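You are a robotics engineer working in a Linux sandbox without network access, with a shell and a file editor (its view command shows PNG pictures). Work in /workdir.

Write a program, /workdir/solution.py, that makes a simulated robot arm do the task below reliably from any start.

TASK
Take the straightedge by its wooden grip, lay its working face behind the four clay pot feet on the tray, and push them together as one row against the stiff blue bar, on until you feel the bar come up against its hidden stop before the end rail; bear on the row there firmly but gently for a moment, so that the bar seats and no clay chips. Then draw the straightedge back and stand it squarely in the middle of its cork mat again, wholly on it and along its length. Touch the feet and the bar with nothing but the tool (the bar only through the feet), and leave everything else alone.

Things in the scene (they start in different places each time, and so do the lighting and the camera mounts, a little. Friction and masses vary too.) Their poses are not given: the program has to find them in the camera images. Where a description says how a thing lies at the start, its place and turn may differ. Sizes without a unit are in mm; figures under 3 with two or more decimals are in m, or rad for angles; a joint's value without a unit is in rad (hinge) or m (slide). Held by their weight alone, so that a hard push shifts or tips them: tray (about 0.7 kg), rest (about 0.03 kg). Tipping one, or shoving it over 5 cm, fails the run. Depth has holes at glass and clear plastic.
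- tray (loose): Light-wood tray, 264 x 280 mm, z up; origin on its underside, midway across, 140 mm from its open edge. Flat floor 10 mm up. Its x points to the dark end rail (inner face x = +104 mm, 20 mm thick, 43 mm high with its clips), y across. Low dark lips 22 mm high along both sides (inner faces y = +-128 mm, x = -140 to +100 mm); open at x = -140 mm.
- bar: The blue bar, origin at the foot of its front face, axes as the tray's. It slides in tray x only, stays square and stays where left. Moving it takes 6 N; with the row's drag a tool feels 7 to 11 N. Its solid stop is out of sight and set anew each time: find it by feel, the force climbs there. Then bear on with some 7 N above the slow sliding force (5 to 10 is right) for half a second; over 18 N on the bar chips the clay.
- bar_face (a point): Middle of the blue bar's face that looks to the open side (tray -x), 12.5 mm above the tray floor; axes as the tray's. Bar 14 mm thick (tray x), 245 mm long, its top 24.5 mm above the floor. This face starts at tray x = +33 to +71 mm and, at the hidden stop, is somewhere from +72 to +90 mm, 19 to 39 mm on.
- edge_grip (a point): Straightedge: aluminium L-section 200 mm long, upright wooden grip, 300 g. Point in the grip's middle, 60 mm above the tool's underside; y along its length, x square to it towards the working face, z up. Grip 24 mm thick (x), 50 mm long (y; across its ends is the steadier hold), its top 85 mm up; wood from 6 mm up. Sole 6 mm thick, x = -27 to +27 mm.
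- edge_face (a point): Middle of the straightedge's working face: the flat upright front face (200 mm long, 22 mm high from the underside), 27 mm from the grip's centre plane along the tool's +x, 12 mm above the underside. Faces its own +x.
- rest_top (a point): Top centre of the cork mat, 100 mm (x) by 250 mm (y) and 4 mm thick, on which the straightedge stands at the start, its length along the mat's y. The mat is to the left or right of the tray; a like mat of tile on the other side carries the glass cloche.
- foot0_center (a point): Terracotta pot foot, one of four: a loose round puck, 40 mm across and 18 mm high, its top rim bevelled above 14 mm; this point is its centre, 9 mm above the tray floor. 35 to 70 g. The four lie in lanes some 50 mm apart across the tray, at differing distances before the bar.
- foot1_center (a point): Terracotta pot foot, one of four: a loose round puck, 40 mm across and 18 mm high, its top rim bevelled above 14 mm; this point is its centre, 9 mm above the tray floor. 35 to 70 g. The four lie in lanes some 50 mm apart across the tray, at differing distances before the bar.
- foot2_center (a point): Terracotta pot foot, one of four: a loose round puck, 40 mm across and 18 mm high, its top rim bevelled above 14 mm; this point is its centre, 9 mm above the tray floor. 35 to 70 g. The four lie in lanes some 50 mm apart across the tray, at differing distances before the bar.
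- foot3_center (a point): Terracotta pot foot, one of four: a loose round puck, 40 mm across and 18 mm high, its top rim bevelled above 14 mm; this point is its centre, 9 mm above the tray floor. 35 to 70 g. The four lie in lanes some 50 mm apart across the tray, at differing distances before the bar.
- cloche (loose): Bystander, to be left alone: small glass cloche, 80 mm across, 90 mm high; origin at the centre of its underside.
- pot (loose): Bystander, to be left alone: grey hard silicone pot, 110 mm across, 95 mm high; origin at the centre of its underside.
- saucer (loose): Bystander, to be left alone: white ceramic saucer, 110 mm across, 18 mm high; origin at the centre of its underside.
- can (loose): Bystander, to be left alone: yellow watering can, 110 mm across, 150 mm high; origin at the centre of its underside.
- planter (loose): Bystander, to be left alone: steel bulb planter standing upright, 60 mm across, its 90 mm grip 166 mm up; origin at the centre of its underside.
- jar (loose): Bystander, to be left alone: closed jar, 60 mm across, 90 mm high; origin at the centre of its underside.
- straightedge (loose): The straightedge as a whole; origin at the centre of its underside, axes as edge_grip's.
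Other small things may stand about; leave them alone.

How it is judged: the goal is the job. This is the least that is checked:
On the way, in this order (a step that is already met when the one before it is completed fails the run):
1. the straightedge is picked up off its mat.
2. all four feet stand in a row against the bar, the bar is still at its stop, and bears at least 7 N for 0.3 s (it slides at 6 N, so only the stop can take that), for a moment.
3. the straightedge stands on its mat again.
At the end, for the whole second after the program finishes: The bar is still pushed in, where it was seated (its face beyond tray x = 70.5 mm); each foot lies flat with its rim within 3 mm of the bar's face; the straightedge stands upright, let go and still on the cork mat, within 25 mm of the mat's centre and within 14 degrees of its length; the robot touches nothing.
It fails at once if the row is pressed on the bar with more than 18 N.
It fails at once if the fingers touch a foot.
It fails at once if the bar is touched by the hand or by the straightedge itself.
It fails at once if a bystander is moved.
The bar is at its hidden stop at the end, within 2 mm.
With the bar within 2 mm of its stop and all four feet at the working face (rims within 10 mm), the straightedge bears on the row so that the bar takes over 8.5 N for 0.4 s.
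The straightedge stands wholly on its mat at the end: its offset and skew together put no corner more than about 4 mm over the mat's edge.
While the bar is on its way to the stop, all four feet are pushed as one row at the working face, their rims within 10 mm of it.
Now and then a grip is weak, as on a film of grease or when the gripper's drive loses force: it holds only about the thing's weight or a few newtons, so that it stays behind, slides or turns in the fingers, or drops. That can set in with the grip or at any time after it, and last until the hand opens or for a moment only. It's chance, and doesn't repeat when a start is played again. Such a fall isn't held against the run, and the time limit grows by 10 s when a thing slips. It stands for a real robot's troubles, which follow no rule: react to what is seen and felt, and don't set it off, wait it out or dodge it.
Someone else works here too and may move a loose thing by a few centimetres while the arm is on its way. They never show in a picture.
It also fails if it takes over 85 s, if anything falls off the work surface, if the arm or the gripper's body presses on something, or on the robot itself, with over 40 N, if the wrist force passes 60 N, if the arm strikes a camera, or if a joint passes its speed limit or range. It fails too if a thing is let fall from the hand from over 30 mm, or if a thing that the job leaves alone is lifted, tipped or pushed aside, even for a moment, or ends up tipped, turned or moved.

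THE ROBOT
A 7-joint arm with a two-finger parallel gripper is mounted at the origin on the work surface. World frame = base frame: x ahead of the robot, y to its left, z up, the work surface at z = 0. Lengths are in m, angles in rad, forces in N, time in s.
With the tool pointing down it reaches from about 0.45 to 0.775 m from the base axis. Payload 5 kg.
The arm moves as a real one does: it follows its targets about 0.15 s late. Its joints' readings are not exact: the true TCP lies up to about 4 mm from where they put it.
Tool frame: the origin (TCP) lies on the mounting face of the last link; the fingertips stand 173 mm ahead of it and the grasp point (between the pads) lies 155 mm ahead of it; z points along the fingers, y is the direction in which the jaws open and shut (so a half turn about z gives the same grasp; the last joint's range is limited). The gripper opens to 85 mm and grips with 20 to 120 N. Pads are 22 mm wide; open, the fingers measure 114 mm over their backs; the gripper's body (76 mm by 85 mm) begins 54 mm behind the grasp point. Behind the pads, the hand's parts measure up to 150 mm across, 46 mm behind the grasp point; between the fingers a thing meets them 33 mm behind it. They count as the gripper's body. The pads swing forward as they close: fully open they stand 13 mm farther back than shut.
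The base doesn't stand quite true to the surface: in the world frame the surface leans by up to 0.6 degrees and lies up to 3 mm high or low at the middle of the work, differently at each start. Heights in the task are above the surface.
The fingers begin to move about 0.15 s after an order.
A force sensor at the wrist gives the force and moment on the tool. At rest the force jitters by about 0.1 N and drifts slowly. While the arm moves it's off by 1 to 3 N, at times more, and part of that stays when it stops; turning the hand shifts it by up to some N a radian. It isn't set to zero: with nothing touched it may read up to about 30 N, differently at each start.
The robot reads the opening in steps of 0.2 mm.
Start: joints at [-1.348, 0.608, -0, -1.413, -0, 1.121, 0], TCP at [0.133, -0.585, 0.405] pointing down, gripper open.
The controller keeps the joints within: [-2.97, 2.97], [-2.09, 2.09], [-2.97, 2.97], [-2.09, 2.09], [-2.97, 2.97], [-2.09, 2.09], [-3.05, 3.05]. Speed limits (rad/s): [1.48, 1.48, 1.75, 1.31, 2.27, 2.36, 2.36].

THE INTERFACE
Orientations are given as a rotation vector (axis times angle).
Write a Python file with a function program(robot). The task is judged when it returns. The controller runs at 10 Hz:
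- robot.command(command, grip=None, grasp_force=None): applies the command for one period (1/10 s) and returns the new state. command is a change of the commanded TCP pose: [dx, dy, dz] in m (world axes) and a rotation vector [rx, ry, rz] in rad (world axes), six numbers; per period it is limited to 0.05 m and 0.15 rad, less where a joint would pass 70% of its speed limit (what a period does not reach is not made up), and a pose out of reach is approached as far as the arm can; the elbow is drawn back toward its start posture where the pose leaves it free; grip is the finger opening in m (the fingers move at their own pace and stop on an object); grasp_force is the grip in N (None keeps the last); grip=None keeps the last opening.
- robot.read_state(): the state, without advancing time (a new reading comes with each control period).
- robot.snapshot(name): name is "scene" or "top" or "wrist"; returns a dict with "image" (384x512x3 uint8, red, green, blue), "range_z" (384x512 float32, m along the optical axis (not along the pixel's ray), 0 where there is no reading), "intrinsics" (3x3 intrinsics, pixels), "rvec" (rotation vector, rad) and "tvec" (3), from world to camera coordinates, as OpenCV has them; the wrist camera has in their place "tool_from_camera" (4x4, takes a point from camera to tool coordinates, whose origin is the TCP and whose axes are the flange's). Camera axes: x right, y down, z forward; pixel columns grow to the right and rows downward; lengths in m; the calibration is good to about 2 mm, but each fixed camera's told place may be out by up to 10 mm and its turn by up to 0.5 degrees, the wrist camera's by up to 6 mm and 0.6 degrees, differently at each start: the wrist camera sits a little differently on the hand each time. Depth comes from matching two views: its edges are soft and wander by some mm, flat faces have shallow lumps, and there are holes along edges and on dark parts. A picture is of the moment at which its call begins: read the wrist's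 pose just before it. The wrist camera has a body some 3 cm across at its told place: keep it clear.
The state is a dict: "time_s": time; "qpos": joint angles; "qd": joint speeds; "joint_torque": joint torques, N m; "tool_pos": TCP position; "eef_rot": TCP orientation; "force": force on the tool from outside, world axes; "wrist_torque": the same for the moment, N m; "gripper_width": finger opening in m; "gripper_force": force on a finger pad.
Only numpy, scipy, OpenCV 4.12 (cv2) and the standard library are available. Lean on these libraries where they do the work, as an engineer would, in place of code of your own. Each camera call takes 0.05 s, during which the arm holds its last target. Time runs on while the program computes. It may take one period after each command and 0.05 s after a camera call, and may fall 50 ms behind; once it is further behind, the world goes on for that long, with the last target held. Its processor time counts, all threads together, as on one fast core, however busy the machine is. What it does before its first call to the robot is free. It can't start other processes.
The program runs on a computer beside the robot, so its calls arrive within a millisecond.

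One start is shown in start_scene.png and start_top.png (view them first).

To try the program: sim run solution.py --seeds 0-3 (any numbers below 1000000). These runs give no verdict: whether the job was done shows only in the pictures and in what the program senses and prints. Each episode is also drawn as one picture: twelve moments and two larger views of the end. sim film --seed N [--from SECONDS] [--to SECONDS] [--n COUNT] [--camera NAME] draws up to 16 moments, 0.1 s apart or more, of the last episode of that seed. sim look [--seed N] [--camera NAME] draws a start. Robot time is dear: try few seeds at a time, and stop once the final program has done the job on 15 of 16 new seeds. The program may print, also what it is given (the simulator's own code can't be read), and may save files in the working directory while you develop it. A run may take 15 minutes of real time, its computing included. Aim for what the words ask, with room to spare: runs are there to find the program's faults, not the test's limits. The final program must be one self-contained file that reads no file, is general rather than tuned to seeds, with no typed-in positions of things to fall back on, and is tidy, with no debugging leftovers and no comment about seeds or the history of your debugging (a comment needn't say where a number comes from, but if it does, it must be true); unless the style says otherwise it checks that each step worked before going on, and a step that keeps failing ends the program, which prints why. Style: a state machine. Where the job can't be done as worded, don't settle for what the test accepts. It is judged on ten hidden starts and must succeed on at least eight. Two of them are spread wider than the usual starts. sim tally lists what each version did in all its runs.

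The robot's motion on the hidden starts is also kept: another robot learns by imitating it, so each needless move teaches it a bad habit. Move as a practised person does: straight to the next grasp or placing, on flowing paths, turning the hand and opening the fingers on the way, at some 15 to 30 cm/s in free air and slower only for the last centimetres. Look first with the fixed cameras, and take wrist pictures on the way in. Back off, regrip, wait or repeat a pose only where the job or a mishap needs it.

```bash
cd /workdir; ls -la; sim --help; nproc; python3 -V
```

View /workdir/start_scene.png

View /workdir/start_top.png

```text
total 520
drwxr-xr-x  3 agent agent   4096 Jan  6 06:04 .
drwxr-xr-x 23 root  root    4096 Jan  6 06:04 ..
drwxr-xr-x  2 agent agent   4096 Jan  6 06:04 pics
-rw-r--r--  1 agent agent 266624 Jan  1  1970 start_scene.png
-rw-r--r--  1 agent agent 248521 Jan  1  1970 start_top.png
usage: sim [-h] {run,look,film,tally} ...

positional arguments:
  {run,look,film,tally}

options:
  -h, --help            show this help message and exit
4
Python 3.13.15
```

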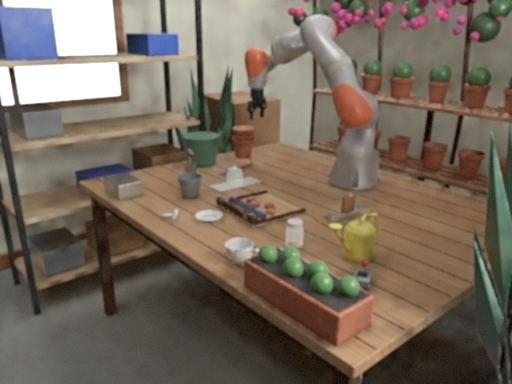

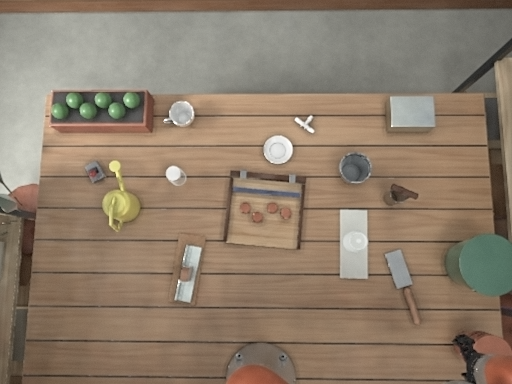

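```bash
cd /workdir; for c in run look film tally; do sim $c --help; done; ls pics; python3 -c "import cv2,scipy,numpy;print(cv2.__version__,scipy.__version__)"; python3 -c "import matplotlib"
```

```text
usage: sim run [-h] [--seeds SEEDS] [--film] program

positional arguments:
  program

options:
  -h, --help     show this help message and exit
  --seeds SEEDS
  --film
usage: sim look [-h] [--seed SEED] [--camera CAMERA]

options:
  -h, --help       show this help message and exit
  --seed SEED
  --camera CAMERA
usage: sim film [-h] [--seed SEED] [--from START] [--to STOP] [--n N]
                [--camera CAMERA]

options:
  -h, --help       show this help message and exit
  --seed SEED
  --from START
  --to STOP
  --n N
  --camera CAMERA
usage: sim tally [-h] [program]

positional arguments:
  program

options:
  -h, --help  show this help message and exit
4.12.0 1.16.1
Traceback (most recent call last):
  File "<string>", line 1, in <module>
    import matplotlib
ModuleNotFoundError: No module named 'matplotlib'
```

```bash
cd /workdir; mkdir -p data; cat > probe.py <<'E'
import numpy as np, pickle, time, os
def program(robot):
    s=robot.read_state()
    d={n:robot.snapshot(n) for n in ("top","scene","wrist")}
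    d['top2']=robot.snapshot('top')
    d['s']=s
    k=len([f for f in os.listdir('data') if f.startswith('p')])
    name='data/p%d.pkl'%int(time.time()*1000)
    pickle.dump(d,open(name,'wb'))
    print(name,s)
    for n in ("top","scene","wrist"): print({k:v for k,v in d[n].items() if k not in('image','range_z')})
E
sim run probe.py --seeds 0-0; ls data pics
```

```text
seed 0: ran (1.5 s)
  peaks (forces smoothed over 0.04 s; joint_speed as a share of its limit): {'wrist_N': 0.03, 'joint_speed': 0.0}
  printed:
    data/p1799215483030.pkl {'time_s': 0.0, 'qpos': array([-1.34800283e+00,  6.07798603e-01,  5.47057658e-06, -1.41319859e+00,
           -1.17808446e-07,  1.12059346e+00,  5.50226927e-06]), 'qd': array([-6.75639832e-04, -2.97083554e-04, -6.37665399e-04,  9.46897581e-05,
            4.86980028e-04,  1.31894453e-03,  6.57655554e-06]), 'joint_torque': array([-1.09255085e-01, -5.80516414e+01, -4.79071008e-01,  2.39272076e+01,
           -6.60418212e-01,  4.64385074e-03,  5.82726150e-02]), 'tool_pos': array([ 0.13257324, -0.58516015,  0.40472244]), 'eef_rot': array([-2.45462058e+00,  1.96072314e+00, -5.41470586e-06]), 'force': array([  5.51419329,  10.75305676, -18.02124284]), 'wrist_torque': array([ 0.36941412, -0.02042445,  0.09720489]), 'gripper_force': 0.0, 'gripper_width': 0.085466}
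    {'intrinsics': array([[406.06702778,   0.        , 257.84762144],
           [  0.        , 406.06702778, 200.16354246],
           [  0.        ,   0.        ,   1.        ]]), 'rvec': array([ 2.13489125, -2.15743278,  0.14776931]), 'tvec': array([-0.01062799,  0.61310899,  1.39872996])}
    {'intrinsics': array([[457.20679366,   0.        , 258.23480793],
           [  0.        , 457.20679366, 198.26037632],
           [  0.        ,   0.        ,   1.        ]]), 'rvec': array([ 0.79419953,  2.16868077, -1.46421189]), 'tvec': array([ 0.44189204, -0.0776627 ,  2.30224685])}
    {'intrinsics': array([[300.42510906,   0.        , 255.5030068 ],
           [  0.        , 300.42510906, 195.7237586 ],
           [  0.        ,   0.        ,   1.        ]]), 'tool_from_camera': array([[ 1.56897532e-04, -9.50395336e-01, -3.11044500e-01,
             8.01370314e-02],
           [ 9.99999899e-01,  2.80390964e-04, -3.52312121e-04,
             1.20382092e-02],
           [ 4.22049864e-04, -3.11044413e-01,  9.50395283e-01,
             3.01716383e-02],
           [ 0.00000000e+00,  0.00000000e+00,  0.00000000e+00,
             1.00000000e+00]])}
1 run
data:
p1799215483030.pkl

pics:
```

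```bash
cd /workdir; sim run probe.py --seeds 1-11 | grep -E "seed|data/" | cut -c1-40; ls data pics; cat > view.py <<'E'
import pickle,glob,cv2,numpy as np
fs=sorted(glob.glob('data/p*.pkl'))
ims=[]
for f in fs:
    d=pickle.load(open(f,'rb'))
    ims.append(cv2.resize(d['top']['image'][110:340,100:420,::-1],None,fx=2,fy=2,interpolation=cv2.INTER_CUBIC))
cv2.imwrite('v.png',np.vstack([np.hstack(ims[i:i+3]) for i in range(0,12,3)]))
d=pickle.load(open(fs[0],'rb'))
z=d['top']['range_z']
cv2.imwrite('v2.png',np.hstack([d['wrist']['image'][...,::-1],cv2.applyColorMap(np.clip((z-1.2)/0.35*255,0,255).astype('uint8'),cv2.COLORMAP_JET)]))
E
python3 view.py
```

View /workdir/v.png

View /workdir/v2.png

```text
seed 1: ran (1.5 s)
    data/p1799215500933.pkl {'time_s': 0
seed 2: ran (1.5 s)
    data/p1799215500972.pkl {'time_s': 0
seed 3: ran (1.5 s)
    data/p1799215500966.pkl {'time_s': 0
seed 4: ran (1.5 s)
    data/p1799215500912.pkl {'time_s': 0
seed 5: ran (1.5 s)
    data/p1799215507900.pkl {'time_s': 0
seed 6: ran (1.5 s)
    data/p1799215507875.pkl {'time_s': 0
seed 7: ran (1.5 s)
    data/p1799215508270.pkl {'time_s': 0
seed 8: ran (1.5 s)
    data/p1799215508276.pkl {'time_s': 0
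seed 9: ran (1.5 s)
    data/p1799215514264.pkl {'time_s': 0
seed 10: ran (1.5 s)
    data/p1799215514246.pkl {'time_s': 0
seed 11: ran (1.5 s)
    data/p1799215514262.pkl {'time_s': 0
data:
p1799215483030.pkl
p1799215500912.pkl
p1799215500933.pkl
p1799215500966.pkl
p1799215500972.pkl
p1799215507875.pkl
p1799215507900.pkl
p1799215508270.pkl
p1799215508276.pkl
p1799215514246.pkl
p1799215514262.pkl
p1799215514264.pkl

pics:
```

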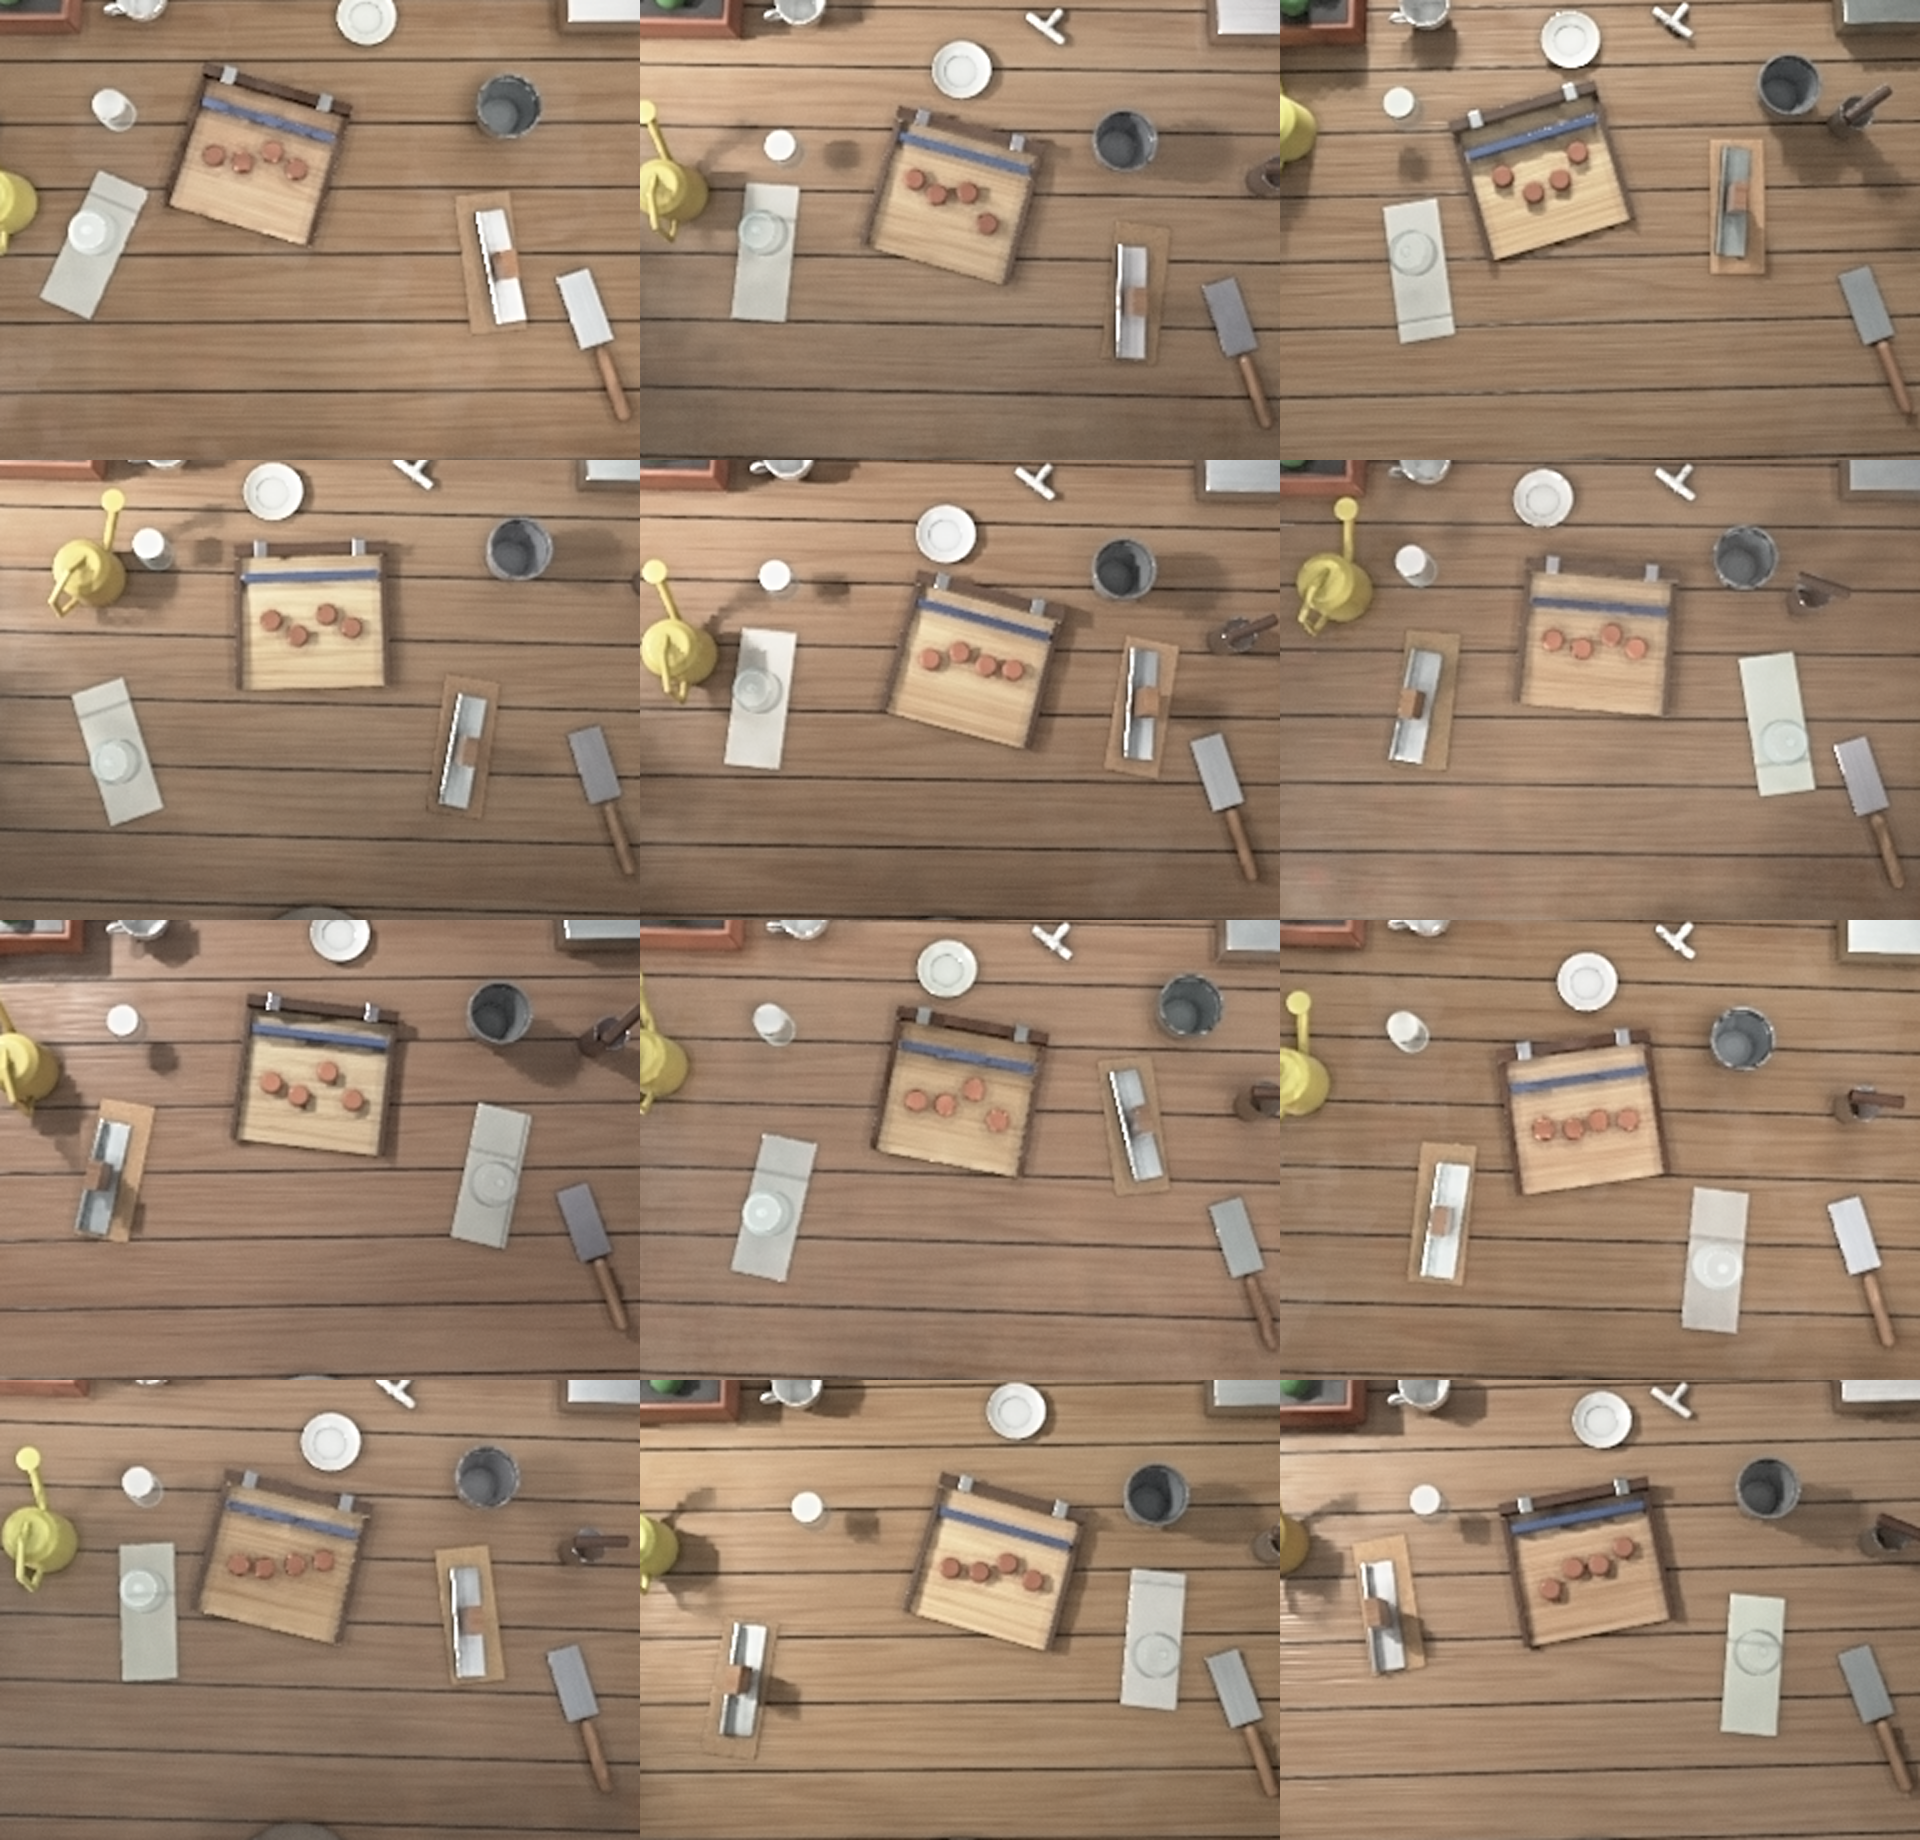

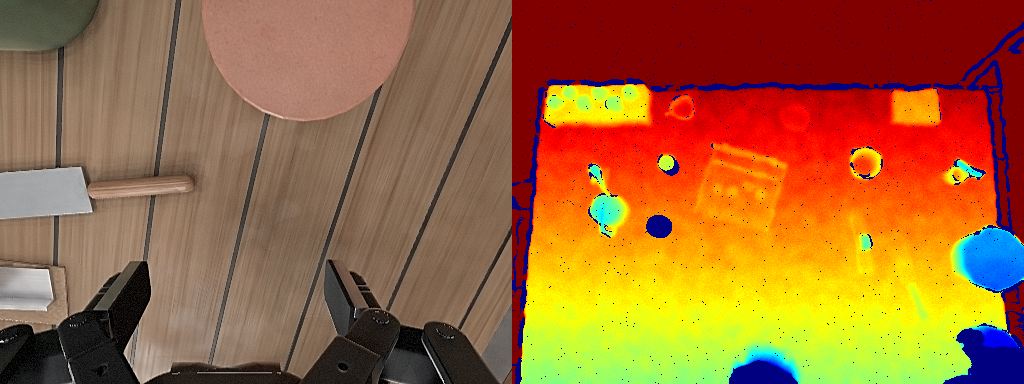

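```bash
cd /workdir; cat > view.py <<'E'
import pickle,glob,cv2,numpy as np
np.set_printoptions(precision=4,suppress=True,linewidth=150)
fs=sorted(glob.glob('data/p*.pkl'))
ims=[];ws=[]
for f in fs:
    d=pickle.load(open(f,'rb'))
    t=d['top'];K=t['intrinsics'];R=cv2.Rodrigues(t['rvec'])[0];z=t['range_z']
    v,u=np.mgrid[:384,:512]
    P=np.stack([(u-K[0,2])/K[0,0]*z,(v-K[1,2])/K[1,1]*z,z],-1)
    W=(P-t['tvec'])@R
    h=W[...,2].copy();h[z==0]=-1
    c=cv2.applyColorMap(np.clip((h+0.015)/0.115*255,0,255).astype('uint8'),cv2.COLORMAP_TURBO)
    ims.append(cv2.resize(c[110:340,100:420],None,fx=2,fy=2,interpolation=cv2.INTER_NEAREST))
    T=d['wrist']['tool_from_camera']
    print(T[:3,3],cv2.Rodrigues(T[:3,:3])[0].ravel(),d['wrist']['intrinsics'][[0,0,1],[0,2,2]],-R.T@t['tvec'], np.nanstd((z-d['top2']['range_z'])[(z>0)&(d['top2']['range_z']>0)&(abs(h)<.01)]))
    ws.append(d['wrist']['image'][220:,:,::-1])
cv2.imwrite('v.png',np.vstack([np.hstack(ims[i:i+3]) for i in range(0,12,3)]))
z=d['wrist']['range_z']
ws[-1]=cv2.applyColorMap(np.clip((z[220:]-.05)/0.2*255,0,255).astype('uint8'),cv2.COLORMAP_TURBO)
cv2.imwrite('v2.png',np.vstack([np.hstack(ws[i:i+3]) for i in range(0,12,3)]))
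E
python3 view.py
```

View /workdir/v.png

View /workdir/v2.png

```text
[0.0801 0.012  0.0302] [-0.2479 -0.2485  1.5563] [300.4251 255.503  195.7238] [ 0.4096 -0.0217  1.4711] 0.004991119
[0.0801 0.012  0.0302] [-0.2479 -0.2485  1.5563] [300.4251 255.503  195.7238] [ 0.3981 -0.0121  1.4906] 0.0050189397
[0.0801 0.012  0.0302] [-0.2479 -0.2485  1.5563] [300.4251 255.503  195.7238] [ 0.3983 -0.001   1.4886] 0.005021959
[0.0801 0.012  0.0302] [-0.2479 -0.2485  1.5563] [300.4251 255.503  195.7238] [ 0.3996 -0.0073  1.4919] 0.005112472
[0.0801 0.012  0.0302] [-0.2479 -0.2485  1.5563] [300.4251 255.503  195.7238] [0.3981 0.0024 1.4975] 0.005084677
[0.0801 0.012  0.0302] [-0.2479 -0.2485  1.5563] [300.4251 255.503  195.7238] [ 0.4355 -0.0194  1.485 ] 0.0048605986
[0.0801 0.012  0.0302] [-0.2479 -0.2485  1.5563] [300.4251 255.503  195.7238] [ 0.4001 -0.0045  1.4754] 0.0050163777
[0.0801 0.012  0.0302] [-0.2479 -0.2485  1.5563] [300.4251 255.503  195.7238] [ 0.3772 -0.0247  1.4711] 0.0051046046
[0.0801 0.012  0.0302] [-0.2479 -0.2485  1.5563] [300.4251 255.503  195.7238] [0.4245 0.0047 1.4871] 0.0049800696
[0.0801 0.012  0.0302] [-0.2479 -0.2485  1.5563] [300.4251 255.503  195.7238] [ 0.4363 -0.0187  1.499 ] 0.0051826867
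[0.0801 0.012  0.0302] [-0.2479 -0.2485  1.5563] [300.4251 255.503  195.7238] [ 0.3879 -0.0061  1.4951] 0.0050830883
[0.0801 0.012  0.0302] [-0.2479 -0.2485  1.5563] [300.4251 255.503  195.7238] [0.4119 0.0041 1.4936] 0.0050995983
```

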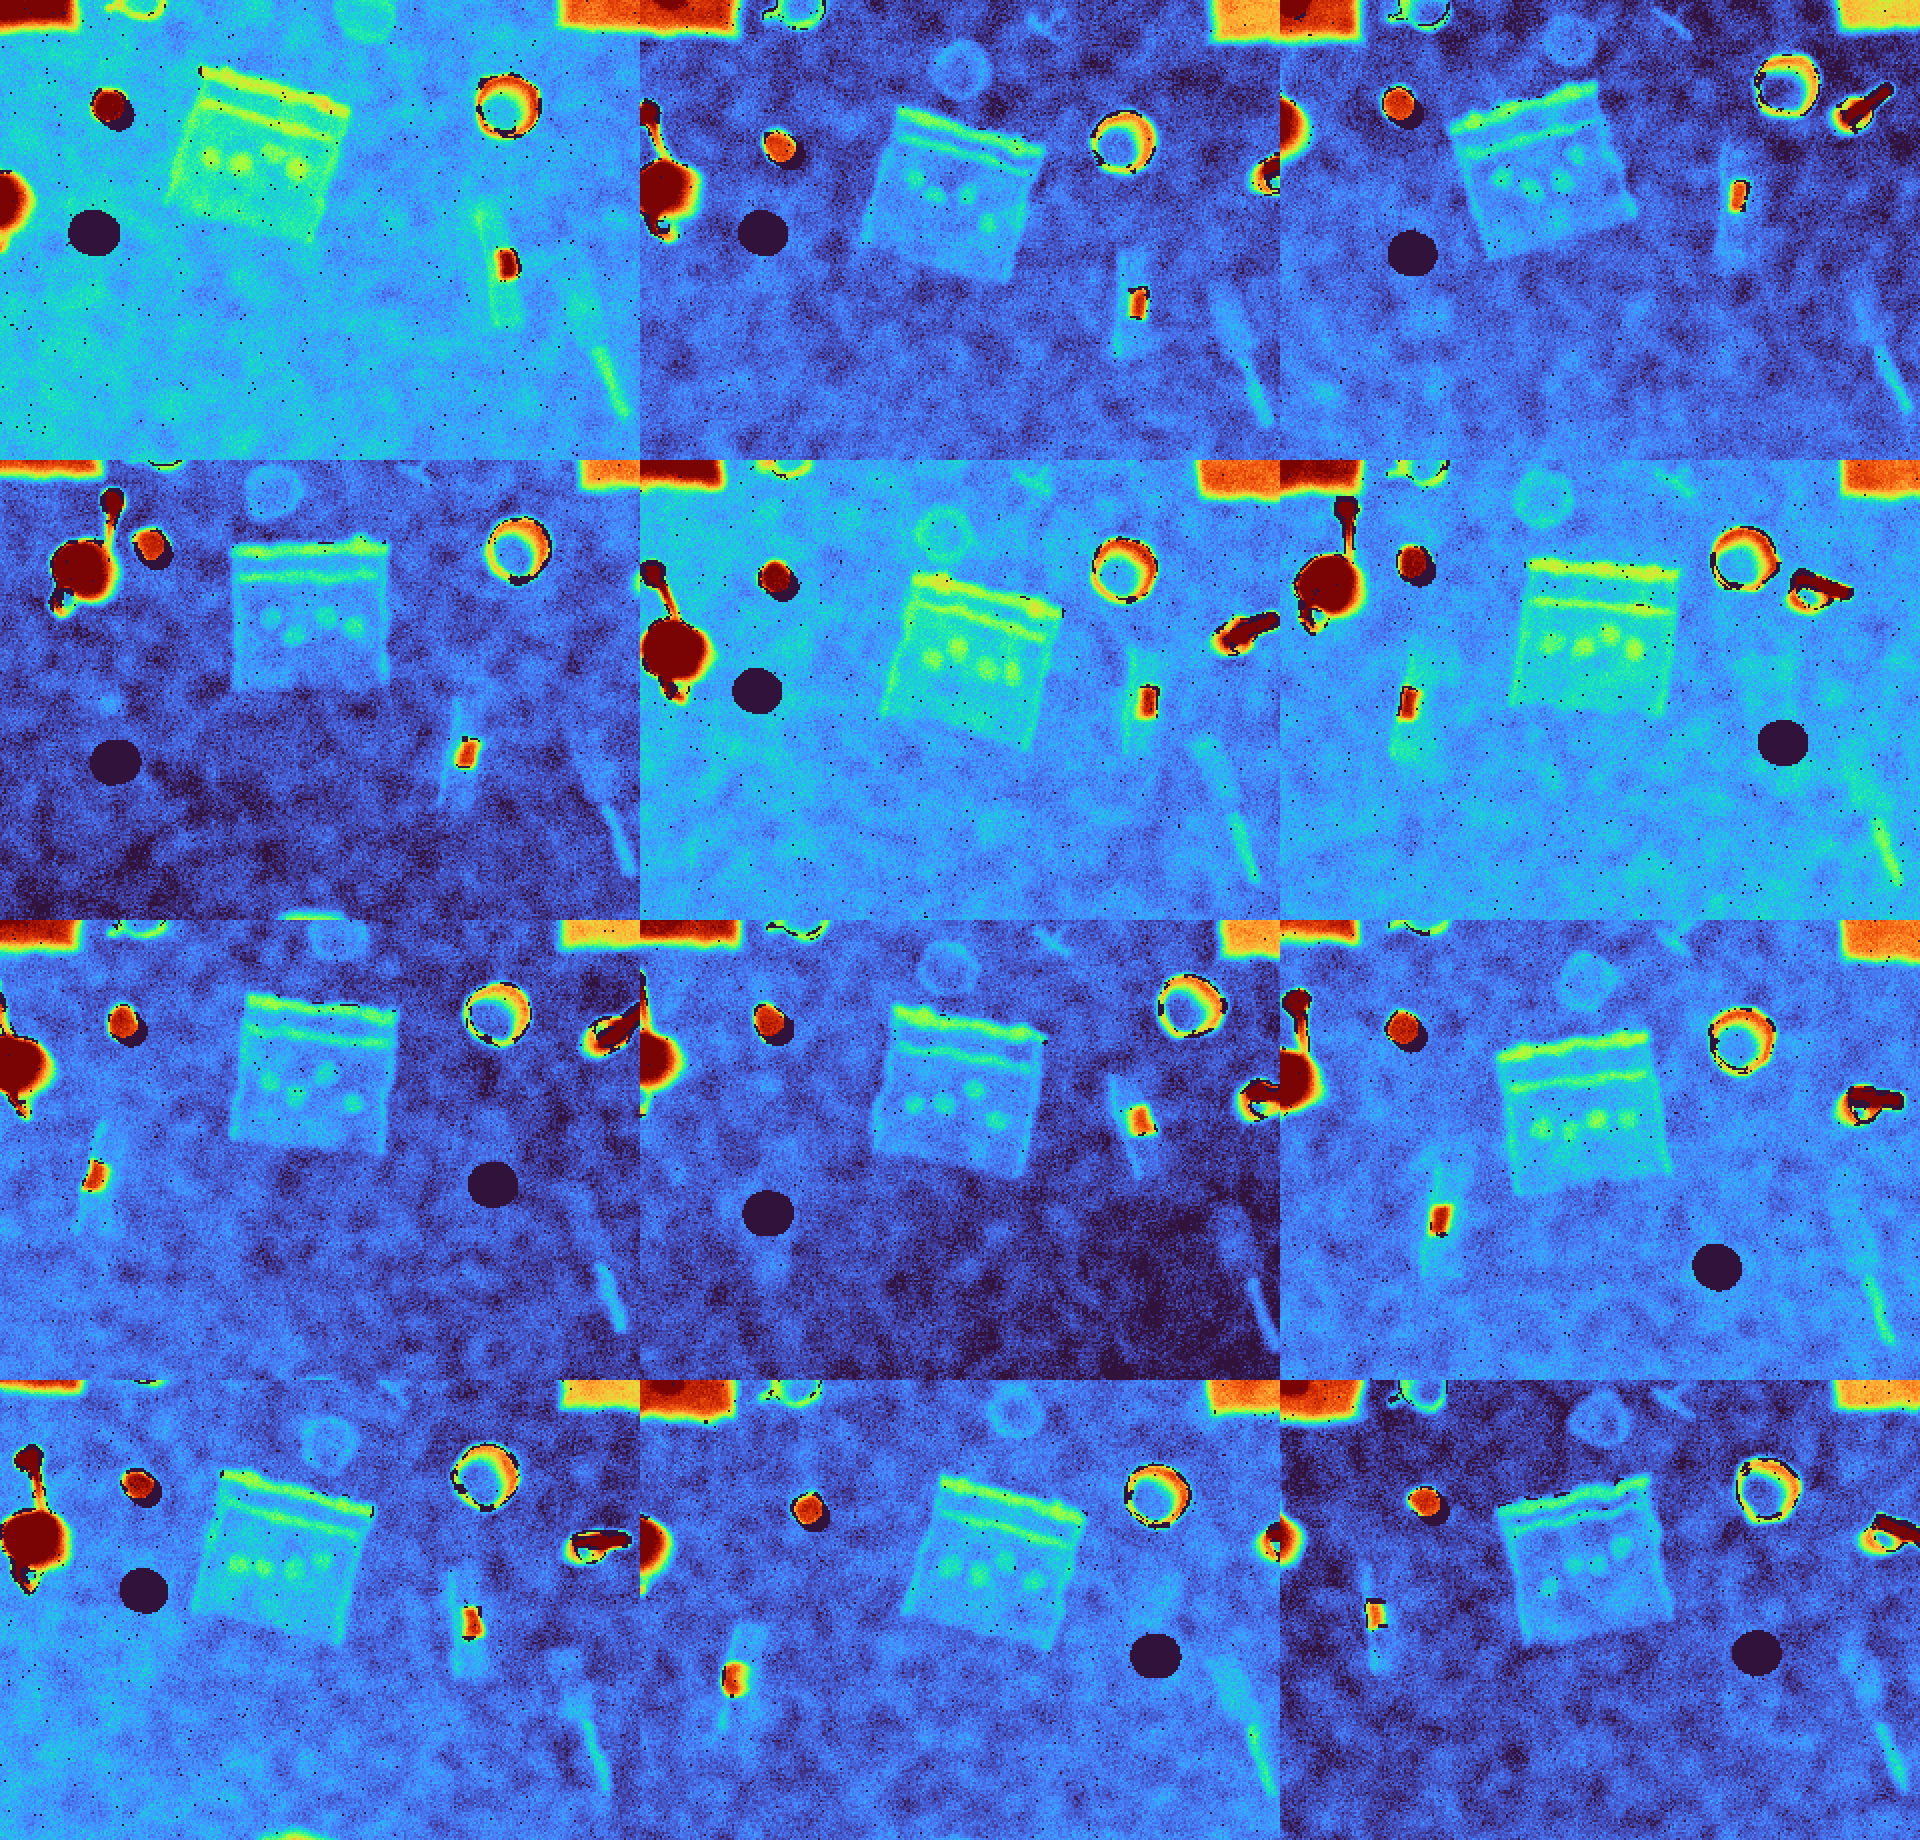

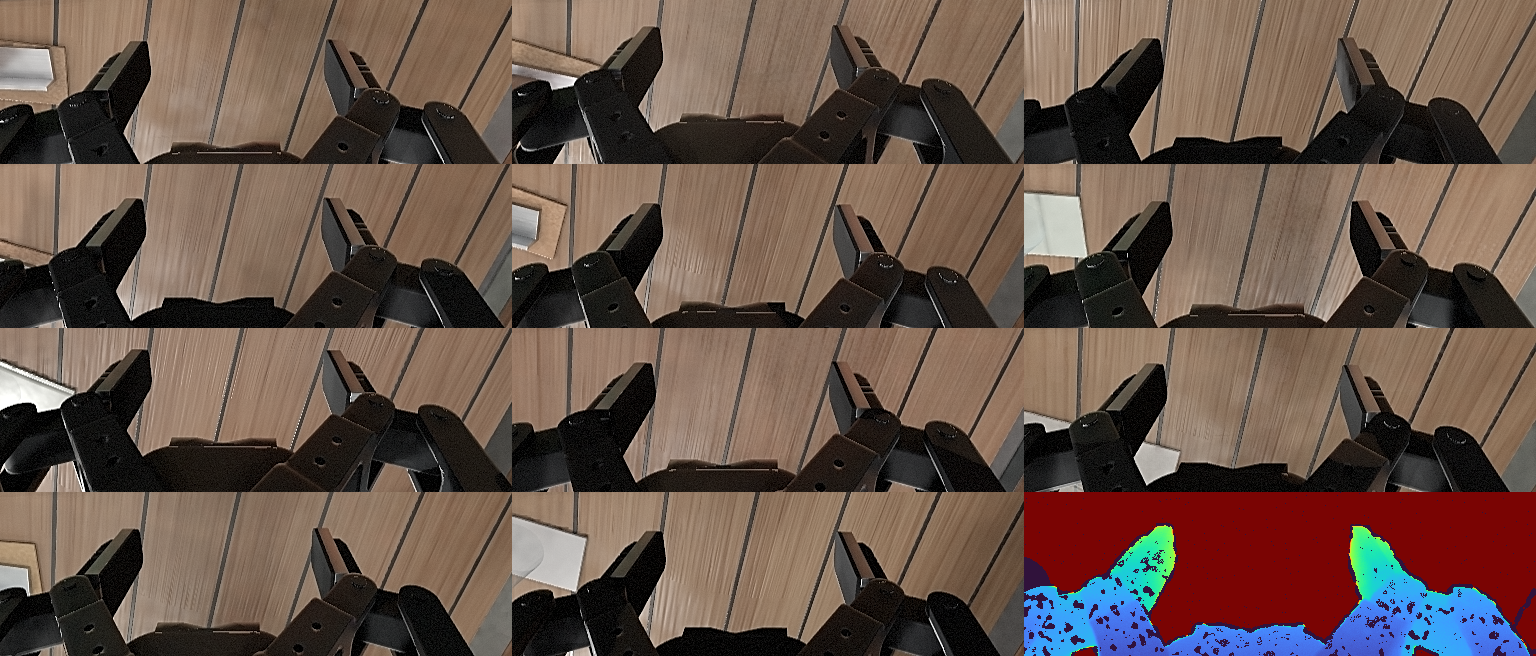

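```bash
cd /workdir; cat > probe2.py <<'E'
import numpy as np, pickle, time, cv2
from scipy.spatial.transform import Rotation as Rot
from scipy import ndimage
def down(yaw): return Rot.from_euler('z',yaw)*Rot.from_euler('x',np.pi)
def topfind(t):
    K=t['intrinsics'];R=cv2.Rodrigues(t['rvec'])[0];z=t['range_z'];C=-R.T@t['tvec']
    v,u=np.mgrid[:384,:512]
    ray=np.stack([(u-K[0,2])/K[0,0],(v-K[1,2])/K[1,1],np.ones_like(z)],-1)@R
    W=C+ray*z[...,None]
    m=(z>0)&(abs(W[...,2])<.04)&(abs(W[...,1])<.6)&(W[...,0]>.25)&(W[...,0]<.9)
    A=np.c_[W[m][:,:2],np.ones(m.sum())];b=W[m][:,2];k=np.ones(len(b),bool)
    for tol in(.015,.008,.006):
        p=np.linalg.lstsq(A[k],b[k],rcond=None)[0];k=abs(A@p-b)<tol
    h=W[...,2]-W[...,:2]@p[:2]-p[2];h[z==0]=0
    W=C+ray*((h-C[2])/ray[...,2])[...,None]
    hsv=cv2.cvtColor(t['image'],cv2.COLOR_RGB2HSV).astype(float)
    def px(P):
        q=(P-C)@R.T;return (q[:,1]/q[:,2]*K[1,1]+K[1,2],q[:,0]/q[:,2]*K[0,0]+K[0,2])
    lab,n=ndimage.label(h>.055);best=(-9,)
    for i in range(1,n+1):
        mm=lab==i
        if not 40<mm.sum()<250 or np.percentile(h[mm],80)>.105: continue
        c=W[mm].mean(0)
        for a in np.radians(np.arange(0,180,2)):
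            def S(xs,ys,zz,im,a=a):
                g=np.array([(x,y) for x in xs for y in ys]);P=np.c_[c[0]+g[:,0]*np.cos(a)-g[:,1]*np.sin(a),c[1]+g[:,0]*np.sin(a)+g[:,1]*np.cos(a),np.full(len(g),zz)]
                return ndimage.map_coordinates(im,px(P),order=1).mean()
            ys=np.r_[-.095:-.04:.01,.045:.1:.01]
            s=S([-.034,.036],ys,.01,hsv[...,1])-S([-.02,-.01,0,.01,.02],ys,.01,hsv[...,1])
            if s>best[0]:
                side=S([.022,.026],ys,.02,h)-S([-.022,-.026],ys,.02,h)
                best=(s,c,a if side>0 else a-np.pi,side)
    im=t['image'].astype(float)
    blue=(im[...,2]>im[...,0]*1.25)&(im[...,2]>im[...,1]*1.15)&(h>.01)&(h<.06)
    lab,n=ndimage.label(blue);i=np.argmax(np.bincount(lab.ravel())[1:])+1
    P=(C+ray*((.034-C[2])/ray[...,2])[...,None])[lab==i][:,:2]
    d=np.linalg.svd(P-P.mean(0))[2][1];d*=np.sign(d[0])
    return best,P.mean(0),np.arctan2(d[1],d[0])
def program(robot):
    log=[];pics=[]
    s=robot.read_state();cur=dict(p=s['tool_pos'].copy(),yaw=Rot.from_rotvec(s['eef_rot']).as_euler('xyz')[2])
    def snap(tag,n='wrist'):
        s=robot.read_state();pics.append((tag,s,robot.snapshot(n)));return pics[-1][2]
    def go(p,yaw,T,tag,every=0,**k):
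        p0=cur['p'].copy();y0=cur['yaw'];n=int(T*10)
        for i in range(1,n+1):
            u=i/n;u=u*u*(3-2*u) if not k.get('lin') else u
            q=p0+(np.array(p)-p0)*u;y=y0+(yaw-y0)*u
            s=robot.command(np.r_[q-cur['p'],0,0,y-cur['yaw']],grip=k.get('grip'),grasp_force=k.get('f'))
            cur['p']=q;cur['yaw']=y;log.append((tag,q,y,s))
            if every and i%every==0: snap(tag)
            if 'stop' in k and k['stop'](s): break
    snap('start');t=snap('top','top');(sc,c,a,side),bc,ba=topfind(t);print(sc,c,a,side,bc,ba)
    go([c[0],c[1],.36],a,4,'over',5);go(cur['p'],a,.5,'overstill',5)
    go([c[0],c[1],.29],a,1,'over2',5);go(cur['p'],a,.5,'over2still',5)
    go([c[0],c[1],.217],a,1,'down',5);go(cur['p'],a,.5,'downstill',5)
    go(cur['p'],a,1.2,'close',12,grip=0.0,f=100)
    go([c[0],c[1],.27],a,1,'lift',5);go(cur['p'],a,.5,'liftstill',5)
    d=np.array([np.cos(ba),np.sin(ba)]);q=bc-d*.175
    go([*q,.27],ba,2.5,'carry',3);go(cur['p'],ba,.5,'carrystill',5);snap('top','top')
    go([*q,.229],ba,1,'lower',5);go(cur['p'],ba,.5,'lowerstill',5)
    f0=robot.read_state()['force'][:2]@d
    go([*(q+d*.12),.229],ba,3,'push',5,lin=1,stop=lambda s:f0-s['force'][:2]@d>6)
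    go([*(cur['p'][:2]+d*.07),.229],ba,10,'slow',10,lin=1,stop=lambda s:f0-s['force'][:2]@d>14)
    go(cur['p'],ba,1,'hold',10)
    go([*(cur['p'][:2]-d*.05),.229],ba,1,'back',10)
    go([*cur['p'][:2],.28],ba,1,'up',10)
    go([c[0],c[1],.28],a,2.5,'return',3)
    go([c[0],c[1],.218],a,1,'place',5)
    go(cur['p'],a,1,'open',10,grip=.085)
    name='data/r%d.pkl'%int(time.time()*1000);print(name)
    pickle.dump(dict(log=log,pics=pics,d=d),open(name,'wb'))
E
python3 -c "
from probe2 import *
import glob
for f in sorted(glob.glob('data/p*')): print(topfind(pickle.load(open(f,'rb'))['top']))"
```

```text
((np.float64(70.82829751317782), array([ 0.46079921, -0.3410531 ,  0.07879904]), np.float64(1.7453292519943295), np.float64(0.009423295797537989)), array([0.72756827, 0.0714797 ]), np.float64(-0.27244072978832085))
((np.float64(72.1380172822119), array([ 0.39609525, -0.30770275,  0.07794399]), np.float64(1.53588974175501), np.float64(0.005914063680648665)), array([0.66994109, 0.01728156]), np.float64(-0.25681388453420656))
((np.float64(63.840279342613506), array([ 0.56574178, -0.24386181,  0.07692669]), np.float64(1.4660765716752369), np.float64(0.0027273623658495586)), array([0.68613742, 0.11995499]), np.float64(0.2646419057245141))
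((np.float64(67.95166122017804), array([ 0.39593473, -0.2608676 ,  0.07686283]), np.float64(1.3962634015954636), np.float64(0.007061820081955163)), array([0.71103054, 0.02509358]), np.float64(0.0517606708267011))
((np.float64(70.02517773297039), array([ 0.50674627, -0.35369551,  0.07505383]), np.float64(1.5009831567151235), np.float64(0.005014758588947045)), array([ 0.67359095, -0.00320127]), np.float64(0.01408115596722207))
Traceback (most recent call last):
  File "<string>", line 4, in <module>
    for f in sorted(glob.glob('data/p*')): print(topfind(pickle.load(open(f,'rb'))['top']))
                                                 ~~~~~~~^^^^^^^^^^^^^^^^^^^^^^^^^^^^^^^^^^
  File "/workdir/probe2.py", line 35, in topfind
    lab,n=ndimage.label(blue);i=np.argmax(np.bincount(lab.ravel())[1:])+1
                                ~~~~~~~~~^^^^^^^^^^^^^^^^^^^^^^^^^^^^^^
ValueError: attempt to get argmax of an empty sequence
```

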